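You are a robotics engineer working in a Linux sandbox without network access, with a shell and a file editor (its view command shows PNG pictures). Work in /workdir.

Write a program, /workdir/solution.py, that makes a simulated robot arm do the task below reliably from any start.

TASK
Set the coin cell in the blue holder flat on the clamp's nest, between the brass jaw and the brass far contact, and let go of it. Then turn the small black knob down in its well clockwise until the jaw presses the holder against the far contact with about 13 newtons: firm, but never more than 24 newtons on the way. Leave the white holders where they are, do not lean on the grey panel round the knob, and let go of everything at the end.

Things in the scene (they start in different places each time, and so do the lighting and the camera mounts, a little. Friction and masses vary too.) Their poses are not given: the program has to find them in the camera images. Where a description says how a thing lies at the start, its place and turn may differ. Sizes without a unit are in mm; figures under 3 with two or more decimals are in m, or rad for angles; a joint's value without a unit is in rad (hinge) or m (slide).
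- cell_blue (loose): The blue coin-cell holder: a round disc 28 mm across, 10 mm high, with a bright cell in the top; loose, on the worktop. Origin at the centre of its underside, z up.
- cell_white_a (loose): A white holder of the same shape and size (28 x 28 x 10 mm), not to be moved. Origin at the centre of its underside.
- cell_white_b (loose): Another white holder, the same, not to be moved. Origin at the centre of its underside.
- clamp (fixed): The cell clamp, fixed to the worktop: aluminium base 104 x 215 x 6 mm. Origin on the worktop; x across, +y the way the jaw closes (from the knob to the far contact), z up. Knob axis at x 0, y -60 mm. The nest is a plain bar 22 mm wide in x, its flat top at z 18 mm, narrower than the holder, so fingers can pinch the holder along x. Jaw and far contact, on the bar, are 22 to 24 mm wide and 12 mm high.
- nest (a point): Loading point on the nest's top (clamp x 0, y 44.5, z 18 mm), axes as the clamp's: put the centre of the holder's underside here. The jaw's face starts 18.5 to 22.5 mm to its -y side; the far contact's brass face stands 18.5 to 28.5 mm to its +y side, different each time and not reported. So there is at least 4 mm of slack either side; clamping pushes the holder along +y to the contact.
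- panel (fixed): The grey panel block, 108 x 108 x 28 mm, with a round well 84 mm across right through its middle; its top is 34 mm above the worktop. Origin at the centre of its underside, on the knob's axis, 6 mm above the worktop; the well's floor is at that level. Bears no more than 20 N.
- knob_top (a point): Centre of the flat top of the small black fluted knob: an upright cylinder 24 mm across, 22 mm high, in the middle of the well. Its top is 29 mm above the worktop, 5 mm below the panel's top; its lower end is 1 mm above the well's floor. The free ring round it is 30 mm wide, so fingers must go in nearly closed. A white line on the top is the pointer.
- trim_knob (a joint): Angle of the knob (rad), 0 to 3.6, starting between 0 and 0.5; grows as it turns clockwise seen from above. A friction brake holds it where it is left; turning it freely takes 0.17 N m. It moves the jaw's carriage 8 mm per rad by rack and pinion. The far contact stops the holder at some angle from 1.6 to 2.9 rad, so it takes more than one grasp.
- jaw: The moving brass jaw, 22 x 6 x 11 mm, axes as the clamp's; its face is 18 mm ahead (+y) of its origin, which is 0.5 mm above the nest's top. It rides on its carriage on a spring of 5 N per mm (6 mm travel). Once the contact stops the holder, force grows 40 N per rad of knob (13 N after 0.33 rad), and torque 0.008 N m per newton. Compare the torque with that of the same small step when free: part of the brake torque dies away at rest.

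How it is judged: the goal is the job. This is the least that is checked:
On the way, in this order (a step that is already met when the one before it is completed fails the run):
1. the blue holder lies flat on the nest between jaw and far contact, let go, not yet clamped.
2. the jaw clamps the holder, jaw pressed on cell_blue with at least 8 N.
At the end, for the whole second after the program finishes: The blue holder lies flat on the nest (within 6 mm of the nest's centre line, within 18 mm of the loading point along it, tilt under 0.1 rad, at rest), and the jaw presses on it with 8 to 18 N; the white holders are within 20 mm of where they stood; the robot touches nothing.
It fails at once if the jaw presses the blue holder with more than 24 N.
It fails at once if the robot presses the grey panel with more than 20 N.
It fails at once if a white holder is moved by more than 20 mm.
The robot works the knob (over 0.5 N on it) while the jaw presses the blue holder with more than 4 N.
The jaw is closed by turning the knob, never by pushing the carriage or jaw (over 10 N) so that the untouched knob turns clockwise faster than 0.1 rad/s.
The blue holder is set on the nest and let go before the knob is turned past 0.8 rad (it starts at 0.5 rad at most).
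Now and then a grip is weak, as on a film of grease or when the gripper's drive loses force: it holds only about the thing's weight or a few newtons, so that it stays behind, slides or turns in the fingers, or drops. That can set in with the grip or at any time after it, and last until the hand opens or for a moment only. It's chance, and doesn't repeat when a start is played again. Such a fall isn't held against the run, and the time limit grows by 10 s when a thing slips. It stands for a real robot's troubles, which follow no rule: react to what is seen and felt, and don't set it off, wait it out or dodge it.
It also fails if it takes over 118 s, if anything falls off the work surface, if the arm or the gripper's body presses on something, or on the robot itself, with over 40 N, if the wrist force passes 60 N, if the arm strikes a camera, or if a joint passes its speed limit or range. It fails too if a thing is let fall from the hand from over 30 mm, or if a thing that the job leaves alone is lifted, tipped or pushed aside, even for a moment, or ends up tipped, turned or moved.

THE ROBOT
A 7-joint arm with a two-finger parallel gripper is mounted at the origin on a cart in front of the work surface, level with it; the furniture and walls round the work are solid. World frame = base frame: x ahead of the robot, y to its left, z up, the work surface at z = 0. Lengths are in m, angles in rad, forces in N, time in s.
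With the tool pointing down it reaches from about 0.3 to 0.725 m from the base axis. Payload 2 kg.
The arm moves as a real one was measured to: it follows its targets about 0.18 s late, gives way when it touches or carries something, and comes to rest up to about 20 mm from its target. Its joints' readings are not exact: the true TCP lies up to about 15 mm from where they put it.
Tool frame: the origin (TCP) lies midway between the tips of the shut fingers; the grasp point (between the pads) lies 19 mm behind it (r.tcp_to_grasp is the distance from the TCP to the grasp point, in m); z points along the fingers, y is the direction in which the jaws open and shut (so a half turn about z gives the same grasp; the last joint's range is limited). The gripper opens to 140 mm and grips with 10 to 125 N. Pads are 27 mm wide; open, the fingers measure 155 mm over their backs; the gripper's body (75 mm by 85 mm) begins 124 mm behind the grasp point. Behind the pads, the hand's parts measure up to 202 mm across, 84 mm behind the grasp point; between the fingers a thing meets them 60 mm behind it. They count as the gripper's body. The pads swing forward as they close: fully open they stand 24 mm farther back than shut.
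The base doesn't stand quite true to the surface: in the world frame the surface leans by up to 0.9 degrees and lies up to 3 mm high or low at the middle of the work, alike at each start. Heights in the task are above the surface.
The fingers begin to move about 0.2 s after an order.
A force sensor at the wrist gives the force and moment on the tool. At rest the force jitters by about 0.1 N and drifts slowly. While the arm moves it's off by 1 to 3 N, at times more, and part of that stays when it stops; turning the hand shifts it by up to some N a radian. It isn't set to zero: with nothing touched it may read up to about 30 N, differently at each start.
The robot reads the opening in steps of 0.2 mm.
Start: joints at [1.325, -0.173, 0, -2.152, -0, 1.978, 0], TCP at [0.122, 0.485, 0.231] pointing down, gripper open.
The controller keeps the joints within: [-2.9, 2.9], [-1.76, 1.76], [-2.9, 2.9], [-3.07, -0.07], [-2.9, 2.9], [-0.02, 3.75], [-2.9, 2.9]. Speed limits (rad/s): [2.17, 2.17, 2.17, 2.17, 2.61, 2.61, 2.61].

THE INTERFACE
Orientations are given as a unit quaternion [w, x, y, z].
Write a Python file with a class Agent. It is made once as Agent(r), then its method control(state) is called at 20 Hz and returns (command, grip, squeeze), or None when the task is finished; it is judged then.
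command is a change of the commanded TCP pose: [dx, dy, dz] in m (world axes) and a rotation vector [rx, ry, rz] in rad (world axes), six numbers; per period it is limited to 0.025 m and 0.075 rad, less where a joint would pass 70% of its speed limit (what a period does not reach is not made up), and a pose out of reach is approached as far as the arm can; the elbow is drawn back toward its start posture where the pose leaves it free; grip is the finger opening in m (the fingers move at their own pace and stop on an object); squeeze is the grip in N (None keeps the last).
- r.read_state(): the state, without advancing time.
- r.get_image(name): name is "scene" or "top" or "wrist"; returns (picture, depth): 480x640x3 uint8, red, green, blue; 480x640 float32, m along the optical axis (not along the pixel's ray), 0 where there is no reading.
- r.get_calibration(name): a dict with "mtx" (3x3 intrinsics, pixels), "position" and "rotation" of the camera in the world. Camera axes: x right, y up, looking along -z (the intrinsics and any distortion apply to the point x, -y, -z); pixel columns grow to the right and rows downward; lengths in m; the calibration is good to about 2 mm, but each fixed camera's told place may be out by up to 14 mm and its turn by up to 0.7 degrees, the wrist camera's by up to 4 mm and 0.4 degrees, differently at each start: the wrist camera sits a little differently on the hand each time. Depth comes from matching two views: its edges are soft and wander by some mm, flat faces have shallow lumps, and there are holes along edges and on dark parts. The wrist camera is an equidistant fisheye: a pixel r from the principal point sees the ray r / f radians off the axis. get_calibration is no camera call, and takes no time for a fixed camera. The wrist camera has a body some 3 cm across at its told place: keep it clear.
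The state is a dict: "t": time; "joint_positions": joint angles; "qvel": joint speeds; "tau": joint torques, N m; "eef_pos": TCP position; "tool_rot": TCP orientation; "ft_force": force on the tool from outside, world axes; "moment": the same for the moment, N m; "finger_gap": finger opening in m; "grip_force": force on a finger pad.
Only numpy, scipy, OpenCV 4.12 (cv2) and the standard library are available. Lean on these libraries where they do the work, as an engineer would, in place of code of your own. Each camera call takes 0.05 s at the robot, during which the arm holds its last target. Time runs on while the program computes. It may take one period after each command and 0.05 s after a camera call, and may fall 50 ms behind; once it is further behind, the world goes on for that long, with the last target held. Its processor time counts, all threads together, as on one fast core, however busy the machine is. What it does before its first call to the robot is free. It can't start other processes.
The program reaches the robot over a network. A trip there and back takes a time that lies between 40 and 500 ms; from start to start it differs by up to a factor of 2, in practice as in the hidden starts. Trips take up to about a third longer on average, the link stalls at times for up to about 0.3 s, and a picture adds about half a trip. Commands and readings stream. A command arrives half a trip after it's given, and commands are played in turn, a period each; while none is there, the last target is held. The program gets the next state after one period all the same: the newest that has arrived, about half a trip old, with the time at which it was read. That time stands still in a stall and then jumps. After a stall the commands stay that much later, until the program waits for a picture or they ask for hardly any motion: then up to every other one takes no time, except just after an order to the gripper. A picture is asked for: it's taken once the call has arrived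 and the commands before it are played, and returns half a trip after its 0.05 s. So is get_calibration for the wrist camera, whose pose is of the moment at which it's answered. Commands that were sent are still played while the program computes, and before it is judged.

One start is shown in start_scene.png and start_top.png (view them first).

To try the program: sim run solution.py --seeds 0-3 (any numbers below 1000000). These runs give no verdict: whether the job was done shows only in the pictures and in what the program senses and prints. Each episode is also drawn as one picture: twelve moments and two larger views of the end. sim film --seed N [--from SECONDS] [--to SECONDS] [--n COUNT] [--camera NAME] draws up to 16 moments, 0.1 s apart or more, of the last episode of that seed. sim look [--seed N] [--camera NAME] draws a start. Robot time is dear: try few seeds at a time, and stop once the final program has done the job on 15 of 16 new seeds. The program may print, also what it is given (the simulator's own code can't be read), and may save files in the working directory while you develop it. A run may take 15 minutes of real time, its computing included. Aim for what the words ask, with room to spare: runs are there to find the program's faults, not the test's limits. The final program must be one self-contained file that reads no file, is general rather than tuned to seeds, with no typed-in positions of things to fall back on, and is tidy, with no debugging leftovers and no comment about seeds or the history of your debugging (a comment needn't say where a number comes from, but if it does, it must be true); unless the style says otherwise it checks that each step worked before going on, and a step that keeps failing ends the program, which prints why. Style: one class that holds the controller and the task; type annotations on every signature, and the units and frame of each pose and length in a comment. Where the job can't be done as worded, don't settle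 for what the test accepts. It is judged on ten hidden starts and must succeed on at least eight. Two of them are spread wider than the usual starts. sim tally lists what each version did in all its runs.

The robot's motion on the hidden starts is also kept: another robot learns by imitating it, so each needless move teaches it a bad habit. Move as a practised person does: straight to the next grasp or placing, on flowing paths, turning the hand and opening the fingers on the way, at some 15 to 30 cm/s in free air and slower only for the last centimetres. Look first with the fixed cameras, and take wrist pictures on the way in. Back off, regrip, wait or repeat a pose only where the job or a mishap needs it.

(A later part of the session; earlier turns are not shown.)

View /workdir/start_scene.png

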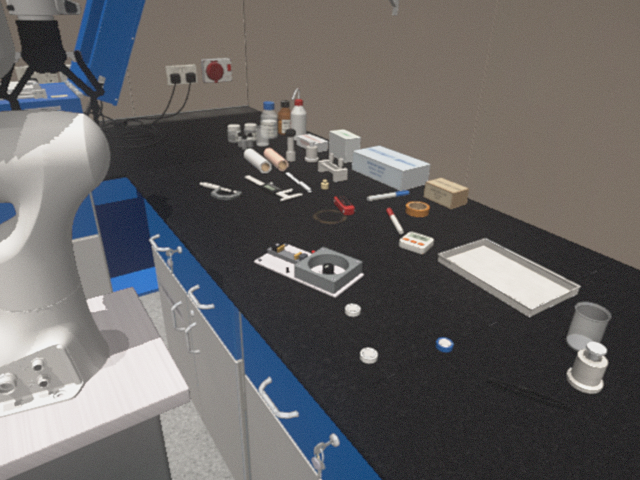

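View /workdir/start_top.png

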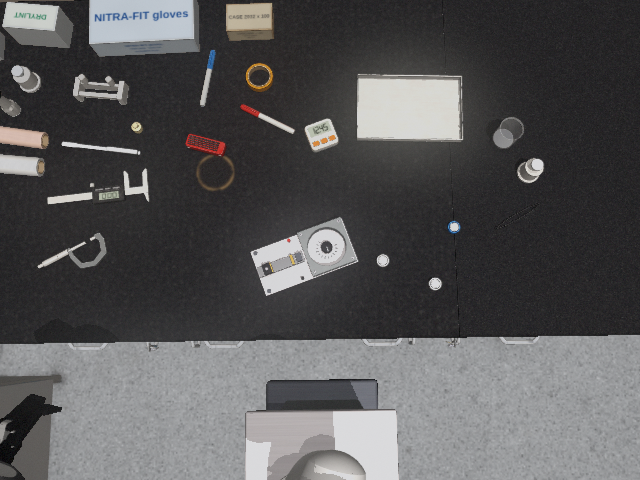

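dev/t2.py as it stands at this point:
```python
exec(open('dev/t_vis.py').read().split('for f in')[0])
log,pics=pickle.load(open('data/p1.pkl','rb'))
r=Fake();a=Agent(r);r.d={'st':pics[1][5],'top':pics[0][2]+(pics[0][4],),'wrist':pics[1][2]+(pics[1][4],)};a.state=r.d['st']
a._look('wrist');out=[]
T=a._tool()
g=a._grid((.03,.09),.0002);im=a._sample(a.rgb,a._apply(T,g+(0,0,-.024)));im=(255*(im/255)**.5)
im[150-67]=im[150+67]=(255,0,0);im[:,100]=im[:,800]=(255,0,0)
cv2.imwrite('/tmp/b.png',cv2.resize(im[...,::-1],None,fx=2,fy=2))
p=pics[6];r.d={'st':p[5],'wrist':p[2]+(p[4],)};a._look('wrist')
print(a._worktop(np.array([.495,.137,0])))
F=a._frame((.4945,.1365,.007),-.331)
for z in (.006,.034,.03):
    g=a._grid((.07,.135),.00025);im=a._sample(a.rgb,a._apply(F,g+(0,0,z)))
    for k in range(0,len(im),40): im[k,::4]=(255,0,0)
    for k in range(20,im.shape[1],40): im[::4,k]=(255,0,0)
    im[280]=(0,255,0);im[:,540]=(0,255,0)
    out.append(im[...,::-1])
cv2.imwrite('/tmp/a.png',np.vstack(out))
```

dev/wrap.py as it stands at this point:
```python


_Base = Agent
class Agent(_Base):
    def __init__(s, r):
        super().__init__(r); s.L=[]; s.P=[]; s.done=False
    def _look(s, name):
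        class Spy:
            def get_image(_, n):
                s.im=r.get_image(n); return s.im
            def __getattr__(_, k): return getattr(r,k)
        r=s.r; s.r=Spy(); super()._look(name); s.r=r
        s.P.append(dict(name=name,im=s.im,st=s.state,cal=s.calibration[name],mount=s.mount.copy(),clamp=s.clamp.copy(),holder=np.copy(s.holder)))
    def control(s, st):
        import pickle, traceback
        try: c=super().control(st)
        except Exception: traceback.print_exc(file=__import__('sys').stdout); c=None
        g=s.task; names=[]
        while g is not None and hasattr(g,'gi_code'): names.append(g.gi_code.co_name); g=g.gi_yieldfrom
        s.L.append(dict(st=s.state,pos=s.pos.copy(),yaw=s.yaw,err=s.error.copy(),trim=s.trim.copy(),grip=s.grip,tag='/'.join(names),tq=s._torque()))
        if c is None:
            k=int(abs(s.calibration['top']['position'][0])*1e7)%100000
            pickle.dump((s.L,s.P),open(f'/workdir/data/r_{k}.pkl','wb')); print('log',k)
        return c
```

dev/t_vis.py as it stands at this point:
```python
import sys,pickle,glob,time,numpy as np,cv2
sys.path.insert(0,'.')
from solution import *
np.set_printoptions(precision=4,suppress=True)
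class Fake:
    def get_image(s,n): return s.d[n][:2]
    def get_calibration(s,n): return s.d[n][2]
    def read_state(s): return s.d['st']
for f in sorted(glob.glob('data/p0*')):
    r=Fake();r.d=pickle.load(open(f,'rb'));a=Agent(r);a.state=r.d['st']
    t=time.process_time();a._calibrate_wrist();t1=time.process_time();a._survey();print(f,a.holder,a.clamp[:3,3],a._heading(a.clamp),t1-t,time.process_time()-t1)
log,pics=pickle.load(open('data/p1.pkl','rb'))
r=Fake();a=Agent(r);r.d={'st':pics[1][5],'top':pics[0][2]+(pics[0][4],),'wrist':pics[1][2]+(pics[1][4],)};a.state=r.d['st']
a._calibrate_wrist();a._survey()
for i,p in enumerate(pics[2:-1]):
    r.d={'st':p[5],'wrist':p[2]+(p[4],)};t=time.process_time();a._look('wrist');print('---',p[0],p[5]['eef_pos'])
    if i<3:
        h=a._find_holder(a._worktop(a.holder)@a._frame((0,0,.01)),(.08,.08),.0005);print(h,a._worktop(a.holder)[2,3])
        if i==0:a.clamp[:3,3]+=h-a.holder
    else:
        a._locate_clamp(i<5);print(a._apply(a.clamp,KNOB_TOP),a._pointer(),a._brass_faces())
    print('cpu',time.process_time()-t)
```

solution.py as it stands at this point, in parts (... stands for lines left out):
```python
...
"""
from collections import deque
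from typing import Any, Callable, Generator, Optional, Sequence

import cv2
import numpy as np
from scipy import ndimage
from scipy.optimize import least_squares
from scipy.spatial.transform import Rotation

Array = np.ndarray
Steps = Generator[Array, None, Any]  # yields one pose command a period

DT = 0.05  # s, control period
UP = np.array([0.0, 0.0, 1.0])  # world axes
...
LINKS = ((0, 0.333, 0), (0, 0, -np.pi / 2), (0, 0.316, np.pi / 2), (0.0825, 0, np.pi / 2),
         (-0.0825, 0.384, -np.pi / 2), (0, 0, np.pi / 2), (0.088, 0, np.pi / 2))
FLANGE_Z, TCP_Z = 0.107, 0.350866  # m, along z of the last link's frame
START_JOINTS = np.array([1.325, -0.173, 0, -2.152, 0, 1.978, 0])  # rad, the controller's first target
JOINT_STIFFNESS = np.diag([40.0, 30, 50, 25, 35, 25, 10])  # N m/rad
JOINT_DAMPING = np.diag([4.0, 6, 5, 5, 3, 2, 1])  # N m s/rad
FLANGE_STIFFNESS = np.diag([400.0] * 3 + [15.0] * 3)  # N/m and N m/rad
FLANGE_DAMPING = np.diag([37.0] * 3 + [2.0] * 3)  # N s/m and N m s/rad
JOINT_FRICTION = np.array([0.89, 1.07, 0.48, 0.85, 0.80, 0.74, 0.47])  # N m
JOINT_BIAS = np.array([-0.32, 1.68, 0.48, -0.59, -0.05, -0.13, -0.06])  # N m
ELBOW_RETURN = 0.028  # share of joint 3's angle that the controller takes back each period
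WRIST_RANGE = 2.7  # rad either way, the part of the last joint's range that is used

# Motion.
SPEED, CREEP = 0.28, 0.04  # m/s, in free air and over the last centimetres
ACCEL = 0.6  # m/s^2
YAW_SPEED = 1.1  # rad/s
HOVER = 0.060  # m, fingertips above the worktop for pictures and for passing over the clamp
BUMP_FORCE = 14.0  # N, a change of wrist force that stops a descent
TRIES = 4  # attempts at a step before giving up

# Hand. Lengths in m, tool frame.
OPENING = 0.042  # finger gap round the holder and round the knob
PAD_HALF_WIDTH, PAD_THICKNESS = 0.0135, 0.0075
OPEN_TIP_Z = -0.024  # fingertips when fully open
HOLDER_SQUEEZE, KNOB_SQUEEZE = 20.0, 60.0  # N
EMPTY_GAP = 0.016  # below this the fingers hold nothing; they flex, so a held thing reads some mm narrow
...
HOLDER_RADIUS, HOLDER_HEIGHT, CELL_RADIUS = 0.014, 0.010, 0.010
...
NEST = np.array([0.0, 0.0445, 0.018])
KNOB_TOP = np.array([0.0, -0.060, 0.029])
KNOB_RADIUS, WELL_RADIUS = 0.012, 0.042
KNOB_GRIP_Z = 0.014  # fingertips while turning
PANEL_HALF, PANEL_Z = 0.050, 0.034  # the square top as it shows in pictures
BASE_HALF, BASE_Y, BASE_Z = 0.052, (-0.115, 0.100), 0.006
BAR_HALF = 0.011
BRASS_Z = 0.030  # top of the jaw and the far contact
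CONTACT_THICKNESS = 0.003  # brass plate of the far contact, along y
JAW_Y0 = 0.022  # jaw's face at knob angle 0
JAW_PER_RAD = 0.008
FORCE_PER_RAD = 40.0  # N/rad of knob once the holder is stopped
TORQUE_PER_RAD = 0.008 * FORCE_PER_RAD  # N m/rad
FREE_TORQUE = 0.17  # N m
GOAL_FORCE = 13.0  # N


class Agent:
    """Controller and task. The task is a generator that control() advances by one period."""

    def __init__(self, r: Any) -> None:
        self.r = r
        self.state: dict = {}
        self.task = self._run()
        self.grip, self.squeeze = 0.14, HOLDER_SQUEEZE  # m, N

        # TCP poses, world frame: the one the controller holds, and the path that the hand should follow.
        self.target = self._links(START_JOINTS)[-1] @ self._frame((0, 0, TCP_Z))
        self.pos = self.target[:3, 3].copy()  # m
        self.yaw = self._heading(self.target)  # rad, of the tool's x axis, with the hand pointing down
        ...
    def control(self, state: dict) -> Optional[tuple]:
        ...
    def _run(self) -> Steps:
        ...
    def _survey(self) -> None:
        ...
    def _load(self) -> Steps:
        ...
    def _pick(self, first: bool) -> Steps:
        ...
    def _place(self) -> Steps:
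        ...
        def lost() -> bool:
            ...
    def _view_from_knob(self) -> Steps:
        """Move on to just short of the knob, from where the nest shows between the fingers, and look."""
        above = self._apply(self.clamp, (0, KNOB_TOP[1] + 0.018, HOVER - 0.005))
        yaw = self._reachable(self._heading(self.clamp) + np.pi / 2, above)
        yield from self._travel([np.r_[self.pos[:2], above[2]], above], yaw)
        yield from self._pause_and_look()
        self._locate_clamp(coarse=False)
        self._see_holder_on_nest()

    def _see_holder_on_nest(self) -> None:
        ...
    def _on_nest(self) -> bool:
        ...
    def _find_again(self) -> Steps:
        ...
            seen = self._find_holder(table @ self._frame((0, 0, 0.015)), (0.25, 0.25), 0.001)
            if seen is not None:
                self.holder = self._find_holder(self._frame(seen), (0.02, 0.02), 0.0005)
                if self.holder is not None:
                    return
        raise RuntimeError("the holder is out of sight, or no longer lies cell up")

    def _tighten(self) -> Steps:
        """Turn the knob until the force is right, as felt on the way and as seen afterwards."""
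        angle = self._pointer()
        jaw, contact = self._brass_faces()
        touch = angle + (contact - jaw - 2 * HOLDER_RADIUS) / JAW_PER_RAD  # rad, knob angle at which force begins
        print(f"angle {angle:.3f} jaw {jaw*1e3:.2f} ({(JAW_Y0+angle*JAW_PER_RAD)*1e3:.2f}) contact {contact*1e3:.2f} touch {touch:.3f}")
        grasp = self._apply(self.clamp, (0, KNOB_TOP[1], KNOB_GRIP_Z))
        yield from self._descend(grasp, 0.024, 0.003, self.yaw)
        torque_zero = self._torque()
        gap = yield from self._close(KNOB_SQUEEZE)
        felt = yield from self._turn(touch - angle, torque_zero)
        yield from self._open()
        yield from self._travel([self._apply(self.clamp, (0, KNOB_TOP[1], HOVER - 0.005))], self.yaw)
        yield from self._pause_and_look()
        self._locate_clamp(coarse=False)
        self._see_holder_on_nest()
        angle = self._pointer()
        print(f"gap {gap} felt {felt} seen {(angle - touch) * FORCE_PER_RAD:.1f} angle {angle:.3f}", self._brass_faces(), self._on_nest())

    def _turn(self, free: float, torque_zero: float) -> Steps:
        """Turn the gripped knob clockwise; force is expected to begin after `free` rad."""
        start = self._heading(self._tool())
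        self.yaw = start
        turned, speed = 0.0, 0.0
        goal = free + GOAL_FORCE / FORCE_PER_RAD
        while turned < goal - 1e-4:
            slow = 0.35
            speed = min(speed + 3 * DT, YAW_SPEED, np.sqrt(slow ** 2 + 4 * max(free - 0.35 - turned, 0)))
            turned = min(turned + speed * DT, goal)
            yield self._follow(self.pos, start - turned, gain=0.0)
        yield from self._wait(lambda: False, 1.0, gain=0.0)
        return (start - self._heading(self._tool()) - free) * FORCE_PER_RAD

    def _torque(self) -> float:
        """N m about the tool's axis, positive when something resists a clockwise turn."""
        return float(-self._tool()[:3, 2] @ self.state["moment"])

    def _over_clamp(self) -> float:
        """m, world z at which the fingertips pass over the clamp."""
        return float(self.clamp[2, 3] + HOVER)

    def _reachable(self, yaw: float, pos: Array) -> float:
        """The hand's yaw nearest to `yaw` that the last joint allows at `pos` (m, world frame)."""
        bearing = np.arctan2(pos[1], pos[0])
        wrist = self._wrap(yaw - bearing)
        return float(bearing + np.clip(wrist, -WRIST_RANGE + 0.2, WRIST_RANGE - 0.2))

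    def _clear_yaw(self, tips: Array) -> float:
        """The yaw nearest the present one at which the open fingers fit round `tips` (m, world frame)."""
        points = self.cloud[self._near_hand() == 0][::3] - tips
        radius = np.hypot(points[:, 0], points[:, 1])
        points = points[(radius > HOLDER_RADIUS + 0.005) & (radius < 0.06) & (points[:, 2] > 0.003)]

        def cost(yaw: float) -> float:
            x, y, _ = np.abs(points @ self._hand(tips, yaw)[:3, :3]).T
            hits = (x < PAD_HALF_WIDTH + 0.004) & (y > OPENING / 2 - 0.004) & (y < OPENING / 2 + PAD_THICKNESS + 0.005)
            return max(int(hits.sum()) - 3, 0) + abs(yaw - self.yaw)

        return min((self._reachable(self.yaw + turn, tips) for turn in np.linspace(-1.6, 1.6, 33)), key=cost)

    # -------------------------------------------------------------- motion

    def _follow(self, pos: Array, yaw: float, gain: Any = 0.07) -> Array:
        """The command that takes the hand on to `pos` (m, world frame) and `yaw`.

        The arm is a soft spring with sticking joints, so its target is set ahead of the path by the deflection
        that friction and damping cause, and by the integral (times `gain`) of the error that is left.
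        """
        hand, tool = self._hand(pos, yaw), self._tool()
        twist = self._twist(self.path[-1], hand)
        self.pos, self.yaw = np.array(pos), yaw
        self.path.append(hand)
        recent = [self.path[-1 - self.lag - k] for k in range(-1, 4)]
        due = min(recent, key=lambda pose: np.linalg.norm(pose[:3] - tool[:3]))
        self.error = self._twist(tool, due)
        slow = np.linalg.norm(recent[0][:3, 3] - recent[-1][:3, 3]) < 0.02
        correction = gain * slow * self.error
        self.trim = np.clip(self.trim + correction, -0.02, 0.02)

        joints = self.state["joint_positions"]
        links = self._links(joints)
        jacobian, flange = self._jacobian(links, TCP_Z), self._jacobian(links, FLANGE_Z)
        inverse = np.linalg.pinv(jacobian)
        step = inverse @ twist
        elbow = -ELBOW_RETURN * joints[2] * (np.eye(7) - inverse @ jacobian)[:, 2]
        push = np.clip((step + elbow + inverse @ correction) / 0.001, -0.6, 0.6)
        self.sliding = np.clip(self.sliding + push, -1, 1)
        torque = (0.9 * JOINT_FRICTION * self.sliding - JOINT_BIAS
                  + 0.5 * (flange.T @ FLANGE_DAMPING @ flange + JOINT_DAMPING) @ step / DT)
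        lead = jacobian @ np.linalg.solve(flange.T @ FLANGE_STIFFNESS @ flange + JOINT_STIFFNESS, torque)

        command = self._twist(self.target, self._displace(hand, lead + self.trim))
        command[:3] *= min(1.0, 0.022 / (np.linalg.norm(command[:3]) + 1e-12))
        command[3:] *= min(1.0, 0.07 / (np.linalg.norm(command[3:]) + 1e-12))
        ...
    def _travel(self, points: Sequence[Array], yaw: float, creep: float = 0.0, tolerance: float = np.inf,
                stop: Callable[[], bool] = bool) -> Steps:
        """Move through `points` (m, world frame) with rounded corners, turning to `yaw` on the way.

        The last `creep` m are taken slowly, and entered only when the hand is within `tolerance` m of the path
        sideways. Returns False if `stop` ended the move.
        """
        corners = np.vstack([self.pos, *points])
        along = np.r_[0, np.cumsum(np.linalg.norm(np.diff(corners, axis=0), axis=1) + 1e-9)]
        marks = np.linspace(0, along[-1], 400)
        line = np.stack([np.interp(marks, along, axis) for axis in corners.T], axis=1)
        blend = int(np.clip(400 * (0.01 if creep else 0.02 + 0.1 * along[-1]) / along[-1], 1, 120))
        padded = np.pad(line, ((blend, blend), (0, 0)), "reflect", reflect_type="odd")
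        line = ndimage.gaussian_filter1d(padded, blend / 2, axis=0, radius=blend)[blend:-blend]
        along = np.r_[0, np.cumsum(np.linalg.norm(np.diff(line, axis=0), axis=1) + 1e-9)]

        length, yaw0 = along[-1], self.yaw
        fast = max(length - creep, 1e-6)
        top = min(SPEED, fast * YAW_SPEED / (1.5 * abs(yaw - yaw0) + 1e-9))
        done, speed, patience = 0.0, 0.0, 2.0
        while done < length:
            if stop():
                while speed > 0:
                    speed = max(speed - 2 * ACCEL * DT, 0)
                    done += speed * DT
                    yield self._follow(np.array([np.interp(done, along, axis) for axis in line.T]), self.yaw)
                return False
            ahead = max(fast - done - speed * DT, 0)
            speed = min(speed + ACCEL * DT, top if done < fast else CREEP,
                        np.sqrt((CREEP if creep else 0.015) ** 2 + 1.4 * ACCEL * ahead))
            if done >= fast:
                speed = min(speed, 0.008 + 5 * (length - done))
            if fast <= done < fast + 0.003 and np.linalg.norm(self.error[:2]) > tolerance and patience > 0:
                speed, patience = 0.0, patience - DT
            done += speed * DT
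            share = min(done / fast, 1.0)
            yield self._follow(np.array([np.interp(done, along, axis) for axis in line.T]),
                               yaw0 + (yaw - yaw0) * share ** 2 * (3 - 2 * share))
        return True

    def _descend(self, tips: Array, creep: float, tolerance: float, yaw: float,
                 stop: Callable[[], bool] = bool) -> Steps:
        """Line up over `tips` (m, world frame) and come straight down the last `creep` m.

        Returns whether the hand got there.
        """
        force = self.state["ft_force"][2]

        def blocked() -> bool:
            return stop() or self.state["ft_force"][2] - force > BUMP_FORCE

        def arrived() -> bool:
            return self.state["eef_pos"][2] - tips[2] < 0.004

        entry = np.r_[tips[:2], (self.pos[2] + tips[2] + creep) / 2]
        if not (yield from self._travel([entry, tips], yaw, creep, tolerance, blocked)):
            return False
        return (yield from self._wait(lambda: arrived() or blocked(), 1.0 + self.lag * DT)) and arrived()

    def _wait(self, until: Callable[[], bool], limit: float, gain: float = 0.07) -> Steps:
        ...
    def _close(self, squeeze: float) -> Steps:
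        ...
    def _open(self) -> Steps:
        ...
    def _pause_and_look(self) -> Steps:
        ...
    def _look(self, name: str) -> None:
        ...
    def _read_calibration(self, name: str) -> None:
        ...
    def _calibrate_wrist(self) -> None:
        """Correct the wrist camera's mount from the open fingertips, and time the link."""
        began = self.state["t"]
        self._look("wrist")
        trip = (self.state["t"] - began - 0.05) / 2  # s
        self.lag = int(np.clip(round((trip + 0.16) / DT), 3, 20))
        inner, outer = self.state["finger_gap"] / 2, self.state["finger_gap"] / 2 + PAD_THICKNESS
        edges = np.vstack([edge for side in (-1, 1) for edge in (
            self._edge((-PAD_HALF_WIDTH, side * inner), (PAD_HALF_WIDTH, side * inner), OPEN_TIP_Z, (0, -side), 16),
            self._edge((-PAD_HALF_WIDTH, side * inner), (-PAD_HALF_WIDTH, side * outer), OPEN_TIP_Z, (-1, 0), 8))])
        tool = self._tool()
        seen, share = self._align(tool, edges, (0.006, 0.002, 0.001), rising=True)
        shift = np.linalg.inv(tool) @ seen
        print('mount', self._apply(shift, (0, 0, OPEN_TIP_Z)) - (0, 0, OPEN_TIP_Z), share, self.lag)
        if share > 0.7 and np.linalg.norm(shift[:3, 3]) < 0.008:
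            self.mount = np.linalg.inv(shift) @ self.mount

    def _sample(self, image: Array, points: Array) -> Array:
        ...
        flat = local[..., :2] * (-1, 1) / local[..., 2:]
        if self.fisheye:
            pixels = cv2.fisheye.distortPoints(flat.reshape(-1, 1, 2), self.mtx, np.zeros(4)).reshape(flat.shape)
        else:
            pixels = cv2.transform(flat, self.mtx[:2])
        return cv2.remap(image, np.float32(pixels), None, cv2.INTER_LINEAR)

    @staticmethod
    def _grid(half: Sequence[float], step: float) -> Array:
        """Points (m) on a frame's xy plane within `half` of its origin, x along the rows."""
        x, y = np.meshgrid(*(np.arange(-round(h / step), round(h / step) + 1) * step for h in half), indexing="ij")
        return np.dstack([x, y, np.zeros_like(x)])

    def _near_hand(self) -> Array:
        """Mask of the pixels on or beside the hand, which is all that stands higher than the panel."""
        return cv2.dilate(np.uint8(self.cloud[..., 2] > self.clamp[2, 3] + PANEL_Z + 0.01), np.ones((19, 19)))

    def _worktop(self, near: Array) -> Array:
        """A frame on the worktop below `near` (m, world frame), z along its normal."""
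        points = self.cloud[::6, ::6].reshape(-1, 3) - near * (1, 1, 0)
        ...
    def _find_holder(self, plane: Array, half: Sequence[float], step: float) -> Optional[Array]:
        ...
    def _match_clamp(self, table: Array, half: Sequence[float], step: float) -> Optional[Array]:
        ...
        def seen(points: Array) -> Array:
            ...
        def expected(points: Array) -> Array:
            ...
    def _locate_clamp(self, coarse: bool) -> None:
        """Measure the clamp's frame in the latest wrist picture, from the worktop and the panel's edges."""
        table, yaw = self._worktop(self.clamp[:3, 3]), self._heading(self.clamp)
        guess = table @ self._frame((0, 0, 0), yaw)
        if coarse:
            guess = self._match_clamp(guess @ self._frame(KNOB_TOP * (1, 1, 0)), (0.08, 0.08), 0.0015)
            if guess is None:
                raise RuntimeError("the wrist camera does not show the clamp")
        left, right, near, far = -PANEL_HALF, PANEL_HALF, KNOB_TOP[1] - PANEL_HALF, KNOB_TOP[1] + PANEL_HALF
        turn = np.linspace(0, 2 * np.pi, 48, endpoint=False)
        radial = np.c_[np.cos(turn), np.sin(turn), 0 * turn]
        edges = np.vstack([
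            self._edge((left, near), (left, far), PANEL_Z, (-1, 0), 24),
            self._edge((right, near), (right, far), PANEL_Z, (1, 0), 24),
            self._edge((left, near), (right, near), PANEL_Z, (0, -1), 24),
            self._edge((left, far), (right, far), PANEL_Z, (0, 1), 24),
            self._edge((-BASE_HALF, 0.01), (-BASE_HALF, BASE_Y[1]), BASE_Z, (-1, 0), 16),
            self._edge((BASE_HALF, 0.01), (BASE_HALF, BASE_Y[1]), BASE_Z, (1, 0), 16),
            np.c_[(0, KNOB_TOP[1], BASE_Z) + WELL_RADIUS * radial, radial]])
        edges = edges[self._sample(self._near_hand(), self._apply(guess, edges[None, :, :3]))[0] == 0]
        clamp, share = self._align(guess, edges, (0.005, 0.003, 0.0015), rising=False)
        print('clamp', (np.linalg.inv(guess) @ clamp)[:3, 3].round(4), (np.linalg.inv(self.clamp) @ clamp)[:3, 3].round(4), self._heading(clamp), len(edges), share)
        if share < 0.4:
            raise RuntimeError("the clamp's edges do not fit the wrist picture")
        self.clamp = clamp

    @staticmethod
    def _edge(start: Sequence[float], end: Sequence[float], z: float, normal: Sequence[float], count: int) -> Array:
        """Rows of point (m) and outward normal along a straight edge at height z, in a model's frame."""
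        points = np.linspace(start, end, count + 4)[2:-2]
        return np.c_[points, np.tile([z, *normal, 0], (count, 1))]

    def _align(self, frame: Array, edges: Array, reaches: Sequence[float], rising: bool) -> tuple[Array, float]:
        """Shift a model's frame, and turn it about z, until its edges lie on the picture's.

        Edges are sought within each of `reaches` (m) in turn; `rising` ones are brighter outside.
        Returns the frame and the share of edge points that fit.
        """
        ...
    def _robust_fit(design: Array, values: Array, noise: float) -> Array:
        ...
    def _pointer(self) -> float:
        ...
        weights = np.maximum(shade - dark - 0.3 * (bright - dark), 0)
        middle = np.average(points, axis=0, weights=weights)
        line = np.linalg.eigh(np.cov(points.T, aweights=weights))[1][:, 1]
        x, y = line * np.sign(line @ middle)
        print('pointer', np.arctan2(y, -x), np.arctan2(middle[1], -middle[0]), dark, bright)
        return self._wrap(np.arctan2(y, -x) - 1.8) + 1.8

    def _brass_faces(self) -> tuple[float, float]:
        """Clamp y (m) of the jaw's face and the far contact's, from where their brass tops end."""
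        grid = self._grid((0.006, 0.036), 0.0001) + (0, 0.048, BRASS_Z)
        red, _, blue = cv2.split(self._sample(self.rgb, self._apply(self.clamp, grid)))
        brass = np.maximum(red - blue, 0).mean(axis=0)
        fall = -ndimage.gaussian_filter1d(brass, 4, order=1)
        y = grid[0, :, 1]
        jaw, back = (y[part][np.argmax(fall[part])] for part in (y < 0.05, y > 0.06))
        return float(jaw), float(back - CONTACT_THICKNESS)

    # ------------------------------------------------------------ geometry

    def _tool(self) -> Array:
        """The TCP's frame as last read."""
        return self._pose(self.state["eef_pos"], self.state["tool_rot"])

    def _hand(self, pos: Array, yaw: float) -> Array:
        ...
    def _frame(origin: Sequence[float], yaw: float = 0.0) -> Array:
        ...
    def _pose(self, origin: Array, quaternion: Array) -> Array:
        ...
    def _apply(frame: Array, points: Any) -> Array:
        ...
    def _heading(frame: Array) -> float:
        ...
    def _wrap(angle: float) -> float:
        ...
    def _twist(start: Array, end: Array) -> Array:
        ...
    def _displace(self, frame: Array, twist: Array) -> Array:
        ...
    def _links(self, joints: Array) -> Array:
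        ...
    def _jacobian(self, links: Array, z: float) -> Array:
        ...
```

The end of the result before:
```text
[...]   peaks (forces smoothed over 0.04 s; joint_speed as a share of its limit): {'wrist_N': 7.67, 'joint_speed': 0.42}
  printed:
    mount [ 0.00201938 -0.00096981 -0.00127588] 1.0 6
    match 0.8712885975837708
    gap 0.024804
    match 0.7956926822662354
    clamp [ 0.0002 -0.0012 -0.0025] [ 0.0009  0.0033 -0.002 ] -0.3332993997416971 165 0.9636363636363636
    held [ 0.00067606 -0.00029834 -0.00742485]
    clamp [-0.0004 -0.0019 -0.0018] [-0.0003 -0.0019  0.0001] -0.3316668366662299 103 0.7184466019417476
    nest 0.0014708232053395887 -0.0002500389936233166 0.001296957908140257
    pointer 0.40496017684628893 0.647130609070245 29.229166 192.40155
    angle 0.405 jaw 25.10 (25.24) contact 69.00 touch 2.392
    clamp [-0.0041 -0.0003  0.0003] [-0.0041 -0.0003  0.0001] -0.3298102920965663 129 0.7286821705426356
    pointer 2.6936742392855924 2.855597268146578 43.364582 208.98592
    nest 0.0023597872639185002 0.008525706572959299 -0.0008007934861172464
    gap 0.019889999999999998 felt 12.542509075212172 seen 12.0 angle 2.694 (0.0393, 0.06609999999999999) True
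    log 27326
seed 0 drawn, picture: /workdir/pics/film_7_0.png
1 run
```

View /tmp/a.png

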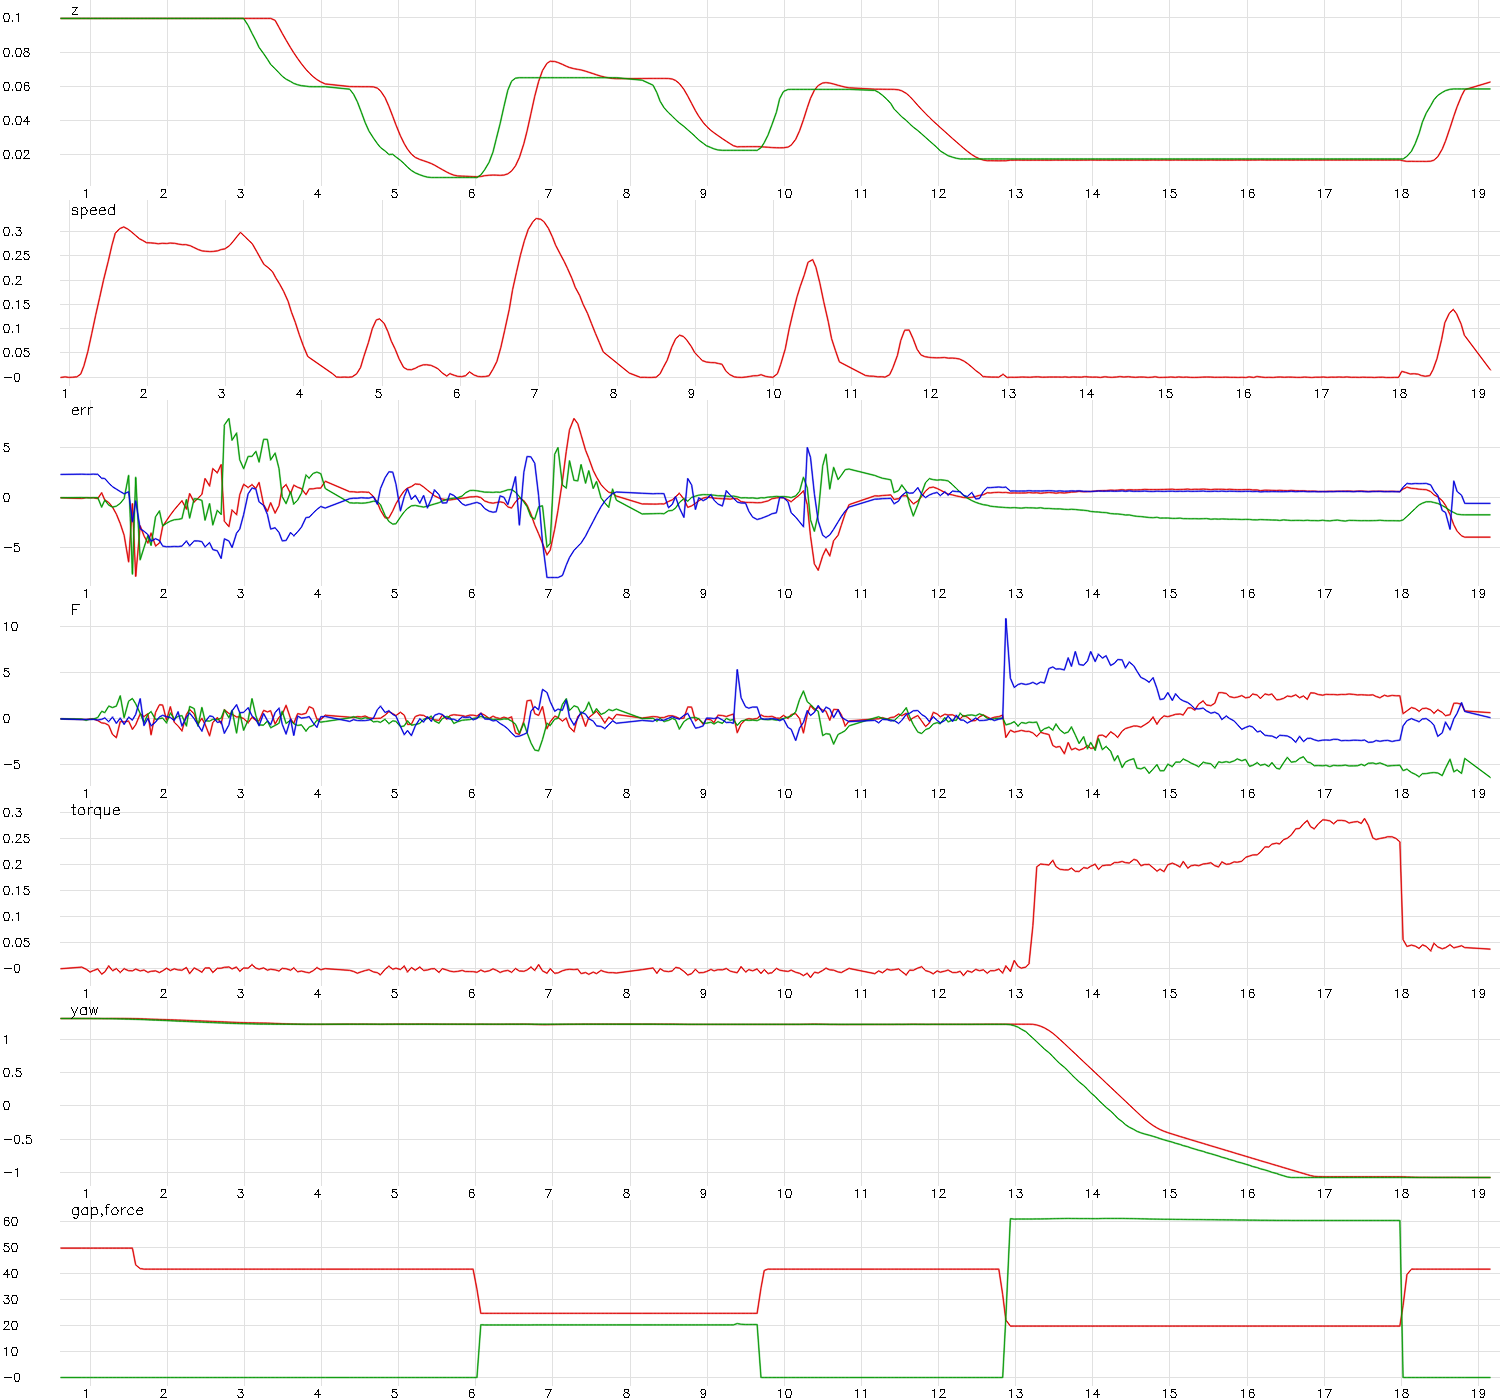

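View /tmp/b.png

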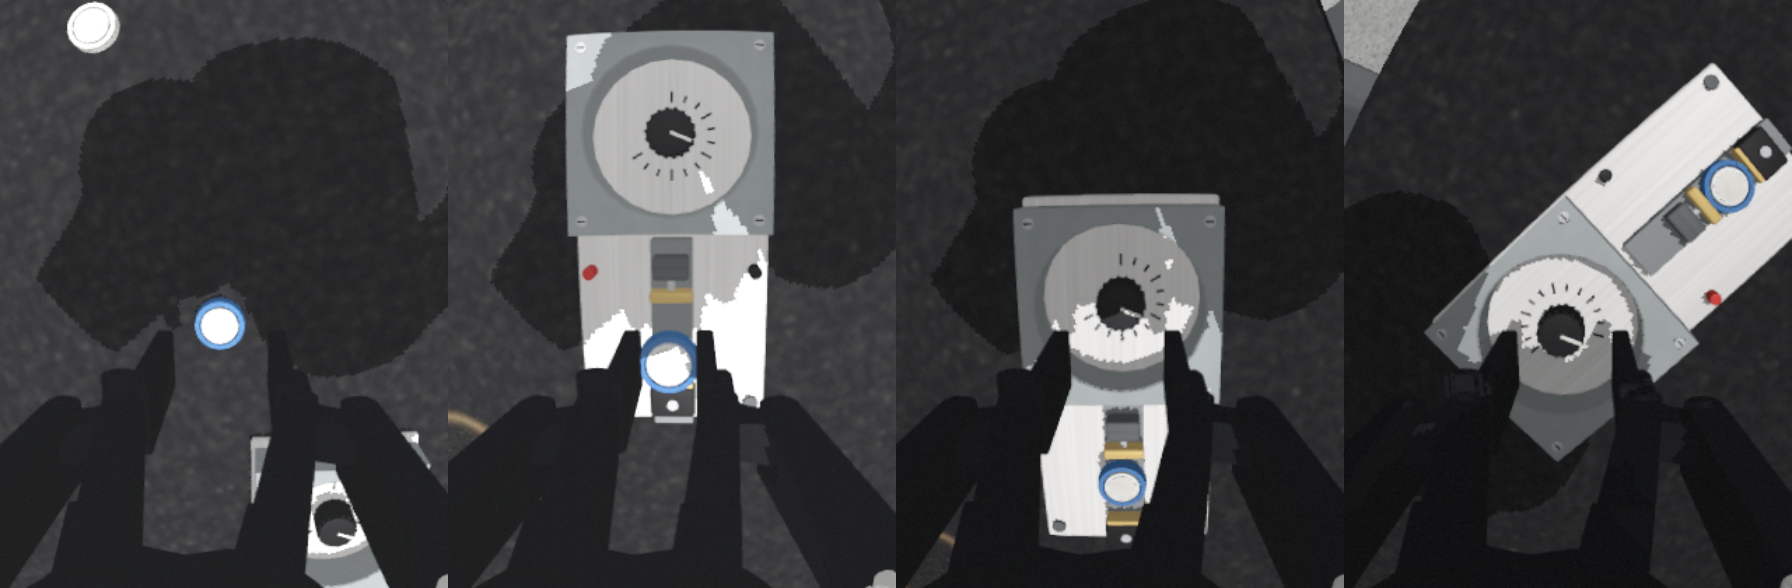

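```bash
cd /workdir; python3 - <<'E'
s=open('solution.py').read()
def cut(s,a,b,new):
    i=s.index(a);j=s.index(b,i);return s[:i]+new+s[j:]
s=cut(s,"        left, right, near, far = -PANEL_HALF","        print('clamp'",'''        edges = self._clamp_edges(self._apply(np.linalg.inv(guess), self.camera[:3, 3]))
        edges = edges[self._sample(self._near_hand(), self._apply(guess, edges[None, :, :3]))[0] == 0]
        clamp, share = self._align(guess, edges, (0.005, 0.002, 0.001))
''')
s=cut(s,"    @staticmethod\n    def _edge(","    @staticmethod\n    def _robust_fit",'''    def _clamp_edges(self, eye: Array) -> Array:
        """The clamp's clear edges from a camera at `eye` (m, clamp frame), as rows like those of _edge."""
        def crossing(edges: Array, z: float) -> Array:
            """Where the sight lines through the edge points pass height z, from the knob's axis."""
            rays = edges[:, :3] - eye
            return (eye + rays * (z - eye[2]) / rays[:, 2:] - KNOB_TOP)[:, :2]

        def outline(half: float, near: float, far: float, z: float) -> Array:
            return np.vstack([self._edge((x, near), (x, far), z, (-np.sign(x), 0), 40) for x in (-half, half)]
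                             + [self._edge((-half, near), (half, near), z, (0, 1), 30)])

        def circle(radius: float, z: float, outward: int, count: int) -> Array:
            turn = np.linspace(0, 2 * np.pi, count, endpoint=False)
            radial = np.c_[np.cos(turn), np.sin(turn), 0 * turn]
            return np.c_[(0, KNOB_TOP[1], z) + radius * radial, outward * radial]

        base = outline(BASE_HALF, *BASE_Y, BASE_Z)
        panel = outline(PANEL_HALF, KNOB_TOP[1] - PANEL_HALF, KNOB_TOP[1] + PANEL_HALF, PANEL_Z)
        floor, rim = circle(WELL_RADIUS, BASE_Z, -1, 64), circle(WELL_RADIUS, PANEL_Z, -1, 64)
        knob = circle(KNOB_RADIUS, KNOB_TOP[2], 1, 32)
        behind = crossing(panel, BASE_Z)
        return np.vstack([
            base[abs(crossing(base, PANEL_Z)).max(axis=1) > PANEL_HALF + 0.001],
            panel[(abs(behind[:, 0]) > BASE_HALF + 0.001) | (behind[:, 1] + KNOB_TOP[1] < BASE_Y[0] - 0.001)],
            floor[np.linalg.norm(crossing(floor, PANEL_Z), axis=1) < WELL_RADIUS],
            rim[np.linalg.norm(crossing(rim, BASE_Z), axis=1) < WELL_RADIUS],
            knob[np.linalg.norm(crossing(knob, BASE_Z), axis=1) > KNOB_RADIUS]])

    @staticmethod
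    def _edge(start: Sequence[float], end: Sequence[float], z: float, normal: Sequence[float], count: int) -> Array:
        """Rows of point (m) and normal to the brighter side, along a straight edge at height z in a model's frame."""
        points = np.linspace(start, end, count + 4)[2:-2]
        return np.c_[points, np.tile([z, *normal, 0], (count, 1))]

    def _align(self, frame: Array, edges: Array, reaches: Sequence[float]) -> tuple[Array, float]:
        """Shift a model's frame, and turn it about z, until its edges lie on the picture's.

        Edges are sought within each of `reaches` (m) in turn, in the red channel, where blue things are dark.
        Returns the frame and the share of edge points that fit.
        """
        red = self.rgb[..., 0].copy()
        points, normals = edges[:, :3], edges[:, 3:]
        share = 0.0
        for reach in reaches:
            offsets = np.arange(-reach - 0.001, reach + 0.001, 0.0001)
            profile = self._sample(red, self._apply(frame, points[:, None] + offsets[:, None] * normals[:, None]))
            slope = ndimage.gaussian_filter1d(profile, 4, axis=1, order=1)[:, 10:-10]
            shift = offsets[10:-10][np.argmax(slope, axis=1)]
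            rays = points - self._apply(np.linalg.inv(frame), self.camera[:3, 3])
            design = np.c_[normals[:, :2], -(normals * rays).sum(axis=1) / rays[:, 2], np.cross(points, normals)[:, 2]]
            fit = self._robust_fit(design, shift, reach / 5)
            frame = frame @ self._frame(fit[:3], fit[3])
            share = float(np.mean(abs(design @ fit - shift) < 0.0006))
        return frame, share

''')
s=s.replace(", rising=True)",")")
s=cut(s,"    def _tighten","    def _torque",'''    def _tighten(self) -> Steps:
        """Turn the knob until the force is right, as felt on the way and as seen afterwards."""
        angle = self._pointer()
        touch, doubt = self._foresee_touch(angle)  # rad: knob angle at which the force begins, and how unsure it is
        grasp = self._apply(self.clamp, (0, KNOB_TOP[1], KNOB_GRIP_Z))
        if not (yield from self._descend(grasp, 0.022, 0.003, self._wound_back(touch + 2 * doubt - angle))):
            yield from self._withdraw()
            raise RuntimeError("the fingers do not go down beside the knob")
        for _ in range(TRIES + 2):
            yield from self._travel([self.pos], self._wound_back(touch + 2 * doubt - angle))
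            unloaded = self._torque()
            knee, turned = None, 0.0
            if (yield from self._close(KNOB_SQUEEZE)) > EMPTY_GAP:
                if angle < touch - 0.15:
                    knee, turned = yield from self._turn(touch - angle, doubt, unloaded)
                else:
                    yield from self._travel([self.pos], self.yaw - (touch + GOAL_ANGLE - angle))
            yield from self._open()
            self._look("wrist")
            self._locate_clamp(coarse=False)
            before, angle = angle, self._pointer()
            print(f'touch {touch:.3f} knee {knee and knee + before} turned {turned:.3f} moved {angle - before:.3f}', self._foresee_touch(angle))
            if knee is not None and abs(angle - before - turned) < 0.08:
                touch, doubt = angle - (turned - knee), SEEN_DOUBT
            force = (angle - touch) * FORCE_PER_RAD
            if abs(force - GOAL_FORCE) < 2.5:
                break
            print(f"{self.state['t']:.1f} s: the knob is {touch + GOAL_ANGLE - angle:.2f} rad short, gripping again")
        else:
            yield from self._withdraw()
            raise RuntimeError("the knob does not follow the fingers")
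        self._see_holder_on_nest()
        yield from self._withdraw()
        if not self._on_nest():
            raise RuntimeError("the knob is set, but the holder is not seen on the nest")
        print(f"Done at {self.state['t']:.1f} s: the jaw presses with about {force:.1f} N")

    def _turn(self, free: float, doubt: float, unloaded: float) -> Steps:
        """Turn the gripped knob clockwise until the torque has been rising for GOAL_ANGLE.

        The rise is expected after `free` +- `doubt` rad; `unloaded` (N m) is the torque with the fingers open.
        Returns the turn (rad) at which the rise began, or None if the grip slipped, and the whole turn.
        """
        start = self.yaw
        slack = self._wrap(self._heading(self._tool()) - start)
        slow_from = free - 0.2 - 2.5 * doubt
        samples: list = []  # turn in rad, torque in N m
        ordered, speed, turned, knee = 0.0, 0.0, 0.0, free
        for _ in range(round(20 / DT)):
            turned = ordered + slack - self._wrap(self._heading(self._tool()) - self.yaw)
            if turned > (samples[-1][0] if samples else 0.04) + 0.004:
                samples.append((turned, self._torque() - unloaded))
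                torques = np.array(samples)[:, 1]
                usual = np.median(torques[-16:-3]) if len(samples) > 8 else FREE_TORQUE
                if len(samples) >= 3 and torques[-3:].max() < usual - 0.07:
                    break
                knee = self._find_knee(np.array([s for s in samples if s[0] > slow_from]), free, doubt)
            goal = knee + GOAL_ANGLE
            if turned > goal - 0.03:
                return knee, max(turned, ordered + slack - WIND_UP)
            speed = min(speed + 3 * DT, YAW_SPEED, np.sqrt(FEELING_SPEED ** 2 + 4 * max(slow_from - ordered, 0)))
            limit = min(goal + WIND_UP - slack, max(turned, slow_from) + GOAL_ANGLE)
            ordered = max(ordered, min(ordered + speed * DT, limit))
            if self.state["joint_positions"][6] + ordered - turned > WRIST_RANGE:
                break
            yield self._follow(self.pos, start - ordered, gain=0.0)
        return None, turned

    @staticmethod
    def _find_knee(samples: Array, free: float, doubt: float) -> float:
        """The likeliest turn (rad) at which the torque leaves its free level, which itself drifts a little."""
        if len(samples) < 6:
            return free
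        turns, torques = samples.T
        knees = free + np.arange(-1.0, 1.5, 0.005)
        rest = (torques[:, None] - TORQUE_PER_RAD * np.maximum(turns[:, None] - knees, 0)) / TORQUE_NOISE
        design = np.vstack([np.c_[np.ones(len(turns)), turns] / TORQUE_NOISE, (0, 1 / TORQUE_DRIFT)])
        misfit = np.linalg.lstsq(design, np.vstack([rest, 0 * knees]), rcond=None)[1]
        return float(knees[np.argmin(misfit + 5 * np.log1p(((knees - free) / doubt) ** 2 / 4))])

    def _wound_back(self, free: float) -> float:
        """The yaw nearest the present one that leaves the wrist room for `free` rad and the tightening."""
        room = WRIST_RANGE - self.state["joint_positions"][6]
        return self.yaw + max(free + GOAL_ANGLE + 0.1 - room, 0.0)

    def _withdraw(self) -> Steps:
        yield from self._travel([np.r_[self.pos[:2], self._over_clamp() + 0.02]], self.yaw)

''')
s=cut(s,"    def _brass_faces","    # ------------------------------------------------------------ geometry",'''    def _foresee_touch(self, angle: float) -> tuple[float, float]:
        """The knob angle at which the holder will be stopped and how unsure it is (rad), from the brass parts."""
        grid = self._grid((0.006, 0.036), 0.0001) + (0, 0.048, BRASS_Z)
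        red, _, blue = cv2.split(self._sample(self.rgb, self._apply(self.clamp, grid)))
        fall = -ndimage.gaussian_filter1d(np.maximum(red - blue, 0).mean(axis=0), 4, order=1)
        y = grid[0, :, 1]
        near, far = abs(y - JAW_Y0 - JAW_PER_RAD * angle) < 0.002, abs(y - CONTACT_THICKNESS - 0.068) < 0.007
        jaw, back = (y[part][np.argmax(fall[part])] for part in (near, far))  # where their tops end, toward +y
        print(f'brass jaw {jaw*1e3:.2f} ({(JAW_Y0+angle*JAW_PER_RAD)*1e3:.2f}) contact {(back-CONTACT_THICKNESS)*1e3:.2f}', fall[near].max(), fall[far].max())
        if min(fall[near].max(), fall[far].max()) < 1.0:
            return 2.25, 0.35
        return float(angle + (back - CONTACT_THICKNESS - jaw - 2 * HOLDER_RADIUS) / JAW_PER_RAD), SEEN_DOUBT

''')
s=s.replace("GOAL_FORCE = 13.0  # N\n",'''GOAL_FORCE = 13.0  # N
GOAL_ANGLE = GOAL_FORCE / FORCE_PER_RAD  # rad of knob past the first touch

# Turning by feel.
FEELING_SPEED = 0.4  # rad/s
TORQUE_NOISE = 0.012  # N m
TORQUE_DRIFT = 0.03  # N m/rad, of the sensor's zero as the hand turns
SEEN_DOUBT = 0.06  # rad, of the touch angle as foreseen from a picture
WIND_UP = 0.012  # rad by which the wrist stays behind under the knob's torque
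''')
s=s.replace('''KNOB_TOP[1] + 0.018, HOVER - 0.005))
        yaw = self._reachable(self._heading(self.clamp) + np.pi / 2, above)''','''KNOB_TOP[1] + 0.025, HOVER - 0.005))
        yaw = self._reachable(self._heading(self.clamp) + np.pi / 2 + 0.1, above)''')
s=cut(s,"        corners = np.vstack([self.pos, *points])","    def _descend",'''        corners = np.vstack([self.pos, *points])
        along = self._distances(corners)
        turning = np.minimum(along / along[-2 if creep else -1], 1.0)
        corners = np.c_[corners, (self.yaw + (yaw - self.yaw) * turning) * YAW_LEVER]
        along = self._distances(corners)
        if along[-1] < 1e-4:
            return True
        line = interp1d(along, corners, axis=0)(np.linspace(0, along[-1], 400))
        blend = int(np.clip(400 * (0.01 if creep else 0.02 + 0.1 * along[-1]) / along[-1], 1, 120))
        padded = np.pad(line, ((blend, blend), (0, 0)), "reflect", reflect_type="odd")
        line = ndimage.gaussian_filter1d(padded, blend / 2, axis=0, radius=blend)[blend:-blend]
        along = self._distances(line)
        place, length = interp1d(along, line, axis=0), along[-1]

        done, speed, patience, stopped = 0.0, 0.0, 2.0, False
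        while done < length:
            stopped = stopped or stop()
            ahead = max(length - creep - done - speed * DT, 0)
            allowed = min(SPEED, np.sqrt((CREEP if creep else 0.015) ** 2 + 1.4 * ACCEL * ahead))
            if length - done <= creep:
                allowed = min(allowed, 0.008 + 5 * (length - done))
                if length - done > creep - 0.003 and np.linalg.norm(self.error[:2]) > tolerance and patience > 0:
                    allowed, patience = 0.0, patience - DT
            speed = speed - 2 * ACCEL * DT if stopped else min(speed + ACCEL * DT, allowed)
            if speed < 0:
                break
            done = min(done + speed * DT, length)
            pose = place(done)
            yield self._follow(pose[:3], pose[3] / YAW_LEVER)
        return not stopped

''')
s=s.replace("from scipy.optimize","from scipy.interpolate import interp1d\nfrom scipy.optimize")
s=s.replace("YAW_SPEED = 1.1  # rad/s\n","YAW_SPEED = 1.1  # rad/s\nYAW_LEVER = SPEED / YAW_SPEED  # m of path that a radian of yaw counts for\n")
s=s.replace('''    @staticmethod
    def _wrap''','''    @staticmethod
    def _distances(line: Array) -> Array:
        """Length (m) along a polyline up to each of its points, strictly rising."""
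        return np.r_[0, np.cumsum(np.linalg.norm(np.diff(line, axis=0), axis=1) + 1e-9)]

    @staticmethod
    def _wrap''')
open('solution.py','w').write(s)
E
cat > dev/t3.py <<'E'
exec(open('dev/t_vis.py').read().split('for f in')[0])
def replay(k):
    L,P=pickle.load(open(f'data/r_{k}.pkl','rb'));r=Fake();a=Agent(r)
    for i,p in enumerate(P):
        r.d={'st':p['st'],p['name']:p['im']+(p['cal'],)};a.state=p['st']
        if p['name'] not in a.calibration: a._read_calibration(p['name'])
        a.mount=p['mount'];a.clamp=p['clamp'].copy();a.holder=p['holder'];a._look(p['name']);yield i,a
if __name__=='__main__':
  for i,a in replay(sys.argv[1]):
    if i>=3: a._locate_clamp(i==3);print(a._apply(a.clamp,KNOB_TOP),a._foresee_touch(a._pointer()));a._see_holder_on_nest();a._on_nest()
E
OMP_NUM_THREADS=1 python3 dev/t_vis.py | tail -32| grep -v -e cpu -e match 2>&1; sed -i 's/a._pointer(),a._brass_faces()/a._foresee_touch(a._pointer())/' dev/t_vis.py; python3 dev/t_vis.py | tail -34| grep -v -e cpu -e match; python3 dev/t3.py 27326
```

```text
mount [ 0.0015  0.0027 -0.0006] 1.0 3
data/p0_24672.pkl [ 0.4985 -0.0023  0.01  ] [0.5526 0.1618 0.    ] 0.32840734641020686 0.027871046999999982 0.174384686
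mount [ 0.002  -0.001  -0.0013] 1.0 3
data/p0_27326.pkl [ 0.4927 -0.0586  0.01  ] [0.4912 0.1401 0.    ] -0.3615926535897931 0.02051329199999996 0.27961160400000007
mount [-0.0004 -0.     -0.0019] 1.0 3
data/p0_4971.pkl [ 0.5588 -0.2911  0.01  ] [0.5643 0.1768 0.    ] 0.07840734641020689 0.017689794000000036 0.25354404799999997
mount [ 0.0026 -0.0009  0.0007] 1.0 3
data/p0_62719.pkl [ 0.4272 -0.1259  0.01  ] [0.5551 0.1118 0.    ] -0.2715926535897931 0.04436887899999986 0.2736785770000001
mount [ 0.002  -0.001  -0.0012] 1.0 3
--- toholder [ 0.4837 -0.0599  0.1094]
[ 0.4942 -0.0632  0.0162] 0.006403010790775211
--- low [ 0.4872 -0.0601  0.047 ]
[ 0.494  -0.062   0.0155] 0.005823944739452065
--- tonest [0.4779 0.041  0.1059]
[ 0.4953 -0.0612  0.0175] 0.007818659917768206
--- tonest [0.5013 0.1835 0.0874]
clamp [ 0.0015 -0.0001 -0.0028] [-0.0014  0.0044 -0.003 ] -0.3325977549586218 230 0.9826086956521739
pointer 0.410131959060512 0.4129047312054756 40.48047 168.08333
[ 0.4953 -0.0612  0.0175] 0.007818659917768206
--- tonest [0.5013 0.1835 0.0874]
clamp [ 0.0015 -0.0001 -0.0028] [-0.0014  0.0044 -0.003 ] -0.3325977549586218 230 0.9826086956521739
pointer 0.410131959060512 0.4129047312054756 40.48047 168.08333
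brass jaw 24.90 (25.28) contact 68.50 4.765851 5.0750003
[0.4731 0.0837 0.0325] (2.3601319590605128, 0.06)
--- tonest [0.5023 0.1835 0.0585]
clamp [ 0.0008  0.0001 -0.0026] [-0.0003  0.0001 -0.0001] -0.33368570408336434 225 0.9911111111111112
pointer 0.4143543384068339 0.4071032680892003 48.32552 188.0857
brass jaw 24.80 (25.31) contact 68.30 4.3395295 6.9570303
[0.4728 0.0839 0.0323] (2.3518543384068336, 0.06)
--- knob [0.4701 0.0834 0.0566]
clamp [-0.0005 -0.0013 -0.0022] [-0.0005 -0.0013  0.0001] -0.3331030598142486 130 0.9538461538461539
pointer 0.41827446706188864 0.49364202502729654 58.401043 226.21376
brass jaw 24.60 (25.35) contact 66.80 5.13463 2.457169
[0.472  0.0828 0.0325] (2.193274467061889, 0.06)
--- turn [0.4708 0.0843 0.0563]
clamp [-0.0003 -0.     -0.0027] [-0.0003 -0.     -0.0008] -0.32941823520439645 136 0.8897058823529411
pointer 0.38415842297599107 0.4111004113086706 25.041666 189.04265
brass jaw 24.70 (25.07) contact 68.10 5.7512636 5.688608
[0.472  0.083  0.0321] (2.3091584229759903, 0.06)
--- turn [0.4707 0.0851 0.0563]
clamp [-0.0002 -0.0005 -0.0037] [-0.0002 -0.0005 -0.0008] -0.33170971527960336 157 0.910828025477707
pointer 0.40787676363983394 0.4217772773935083 39.559246 207.09625
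brass jaw 25.80 (25.26) contact 69.10 6.008559 6.484239
[0.4717 0.0825 0.0311] (2.3203767636398327, 0.06)
match 0.7956926822662354
clamp [ 0.0002 -0.0013 -0.0026] [ 0.0009  0.0032 -0.0021] -0.3332200297704509 227 0.9823788546255506
pointer 0.40040478041334504 0.40983968137214727 47.576824 188.33221
brass jaw 25.00 (25.20) contact 61.10 4.9356766 -0.0
[0.4728 0.0842 0.0323] (2.25, 0.35)
nest 0.0 -1.3877787807814457e-17 -0.027999999999999997
clamp [-0.0004 -0.0009 -0.0024] [-0.0003 -0.0009 -0.0004] -0.3319126858969008 154 0.9155844155844156
pointer 0.3976403672890799 0.5082950875244074 29.385416 191.36009
brass jaw 24.40 (25.18) contact 68.40 6.8926234 4.3136344
[0.4723 0.0835 0.0321] (2.397640367289079, 0.06)
nest 0.001442778211367679 -0.0012341589286648663 0.001812133761536541
clamp [-0.0027 -0.002  -0.0039] [-0.0028 -0.002  -0.0041] -0.3311604623759816 148 0.8175675675675675
pointer 2.6951686259271086 2.692024813721898 42.767902 209.47739
brass jaw 41.70 (43.56) contact 69.00 7.0423746 6.059796
[0.4691 0.0816 0.0292] (2.6076686259271087, 0.06)
nest 0.0009071527748685804 0.01025584165584141 0.0034209193180685504
Traceback (most recent call last):
  File "/workdir/dev/t_vis.py", line 21, in <module>
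    a._locate_clamp(i<5);print(a._apply(a.clamp,KNOB_TOP),a._pointer(),a._brass_faces())
                                                                       ^^^^^^^^^^^^^^
AttributeError: 'Agent' object has no attribute '_brass_faces'
```

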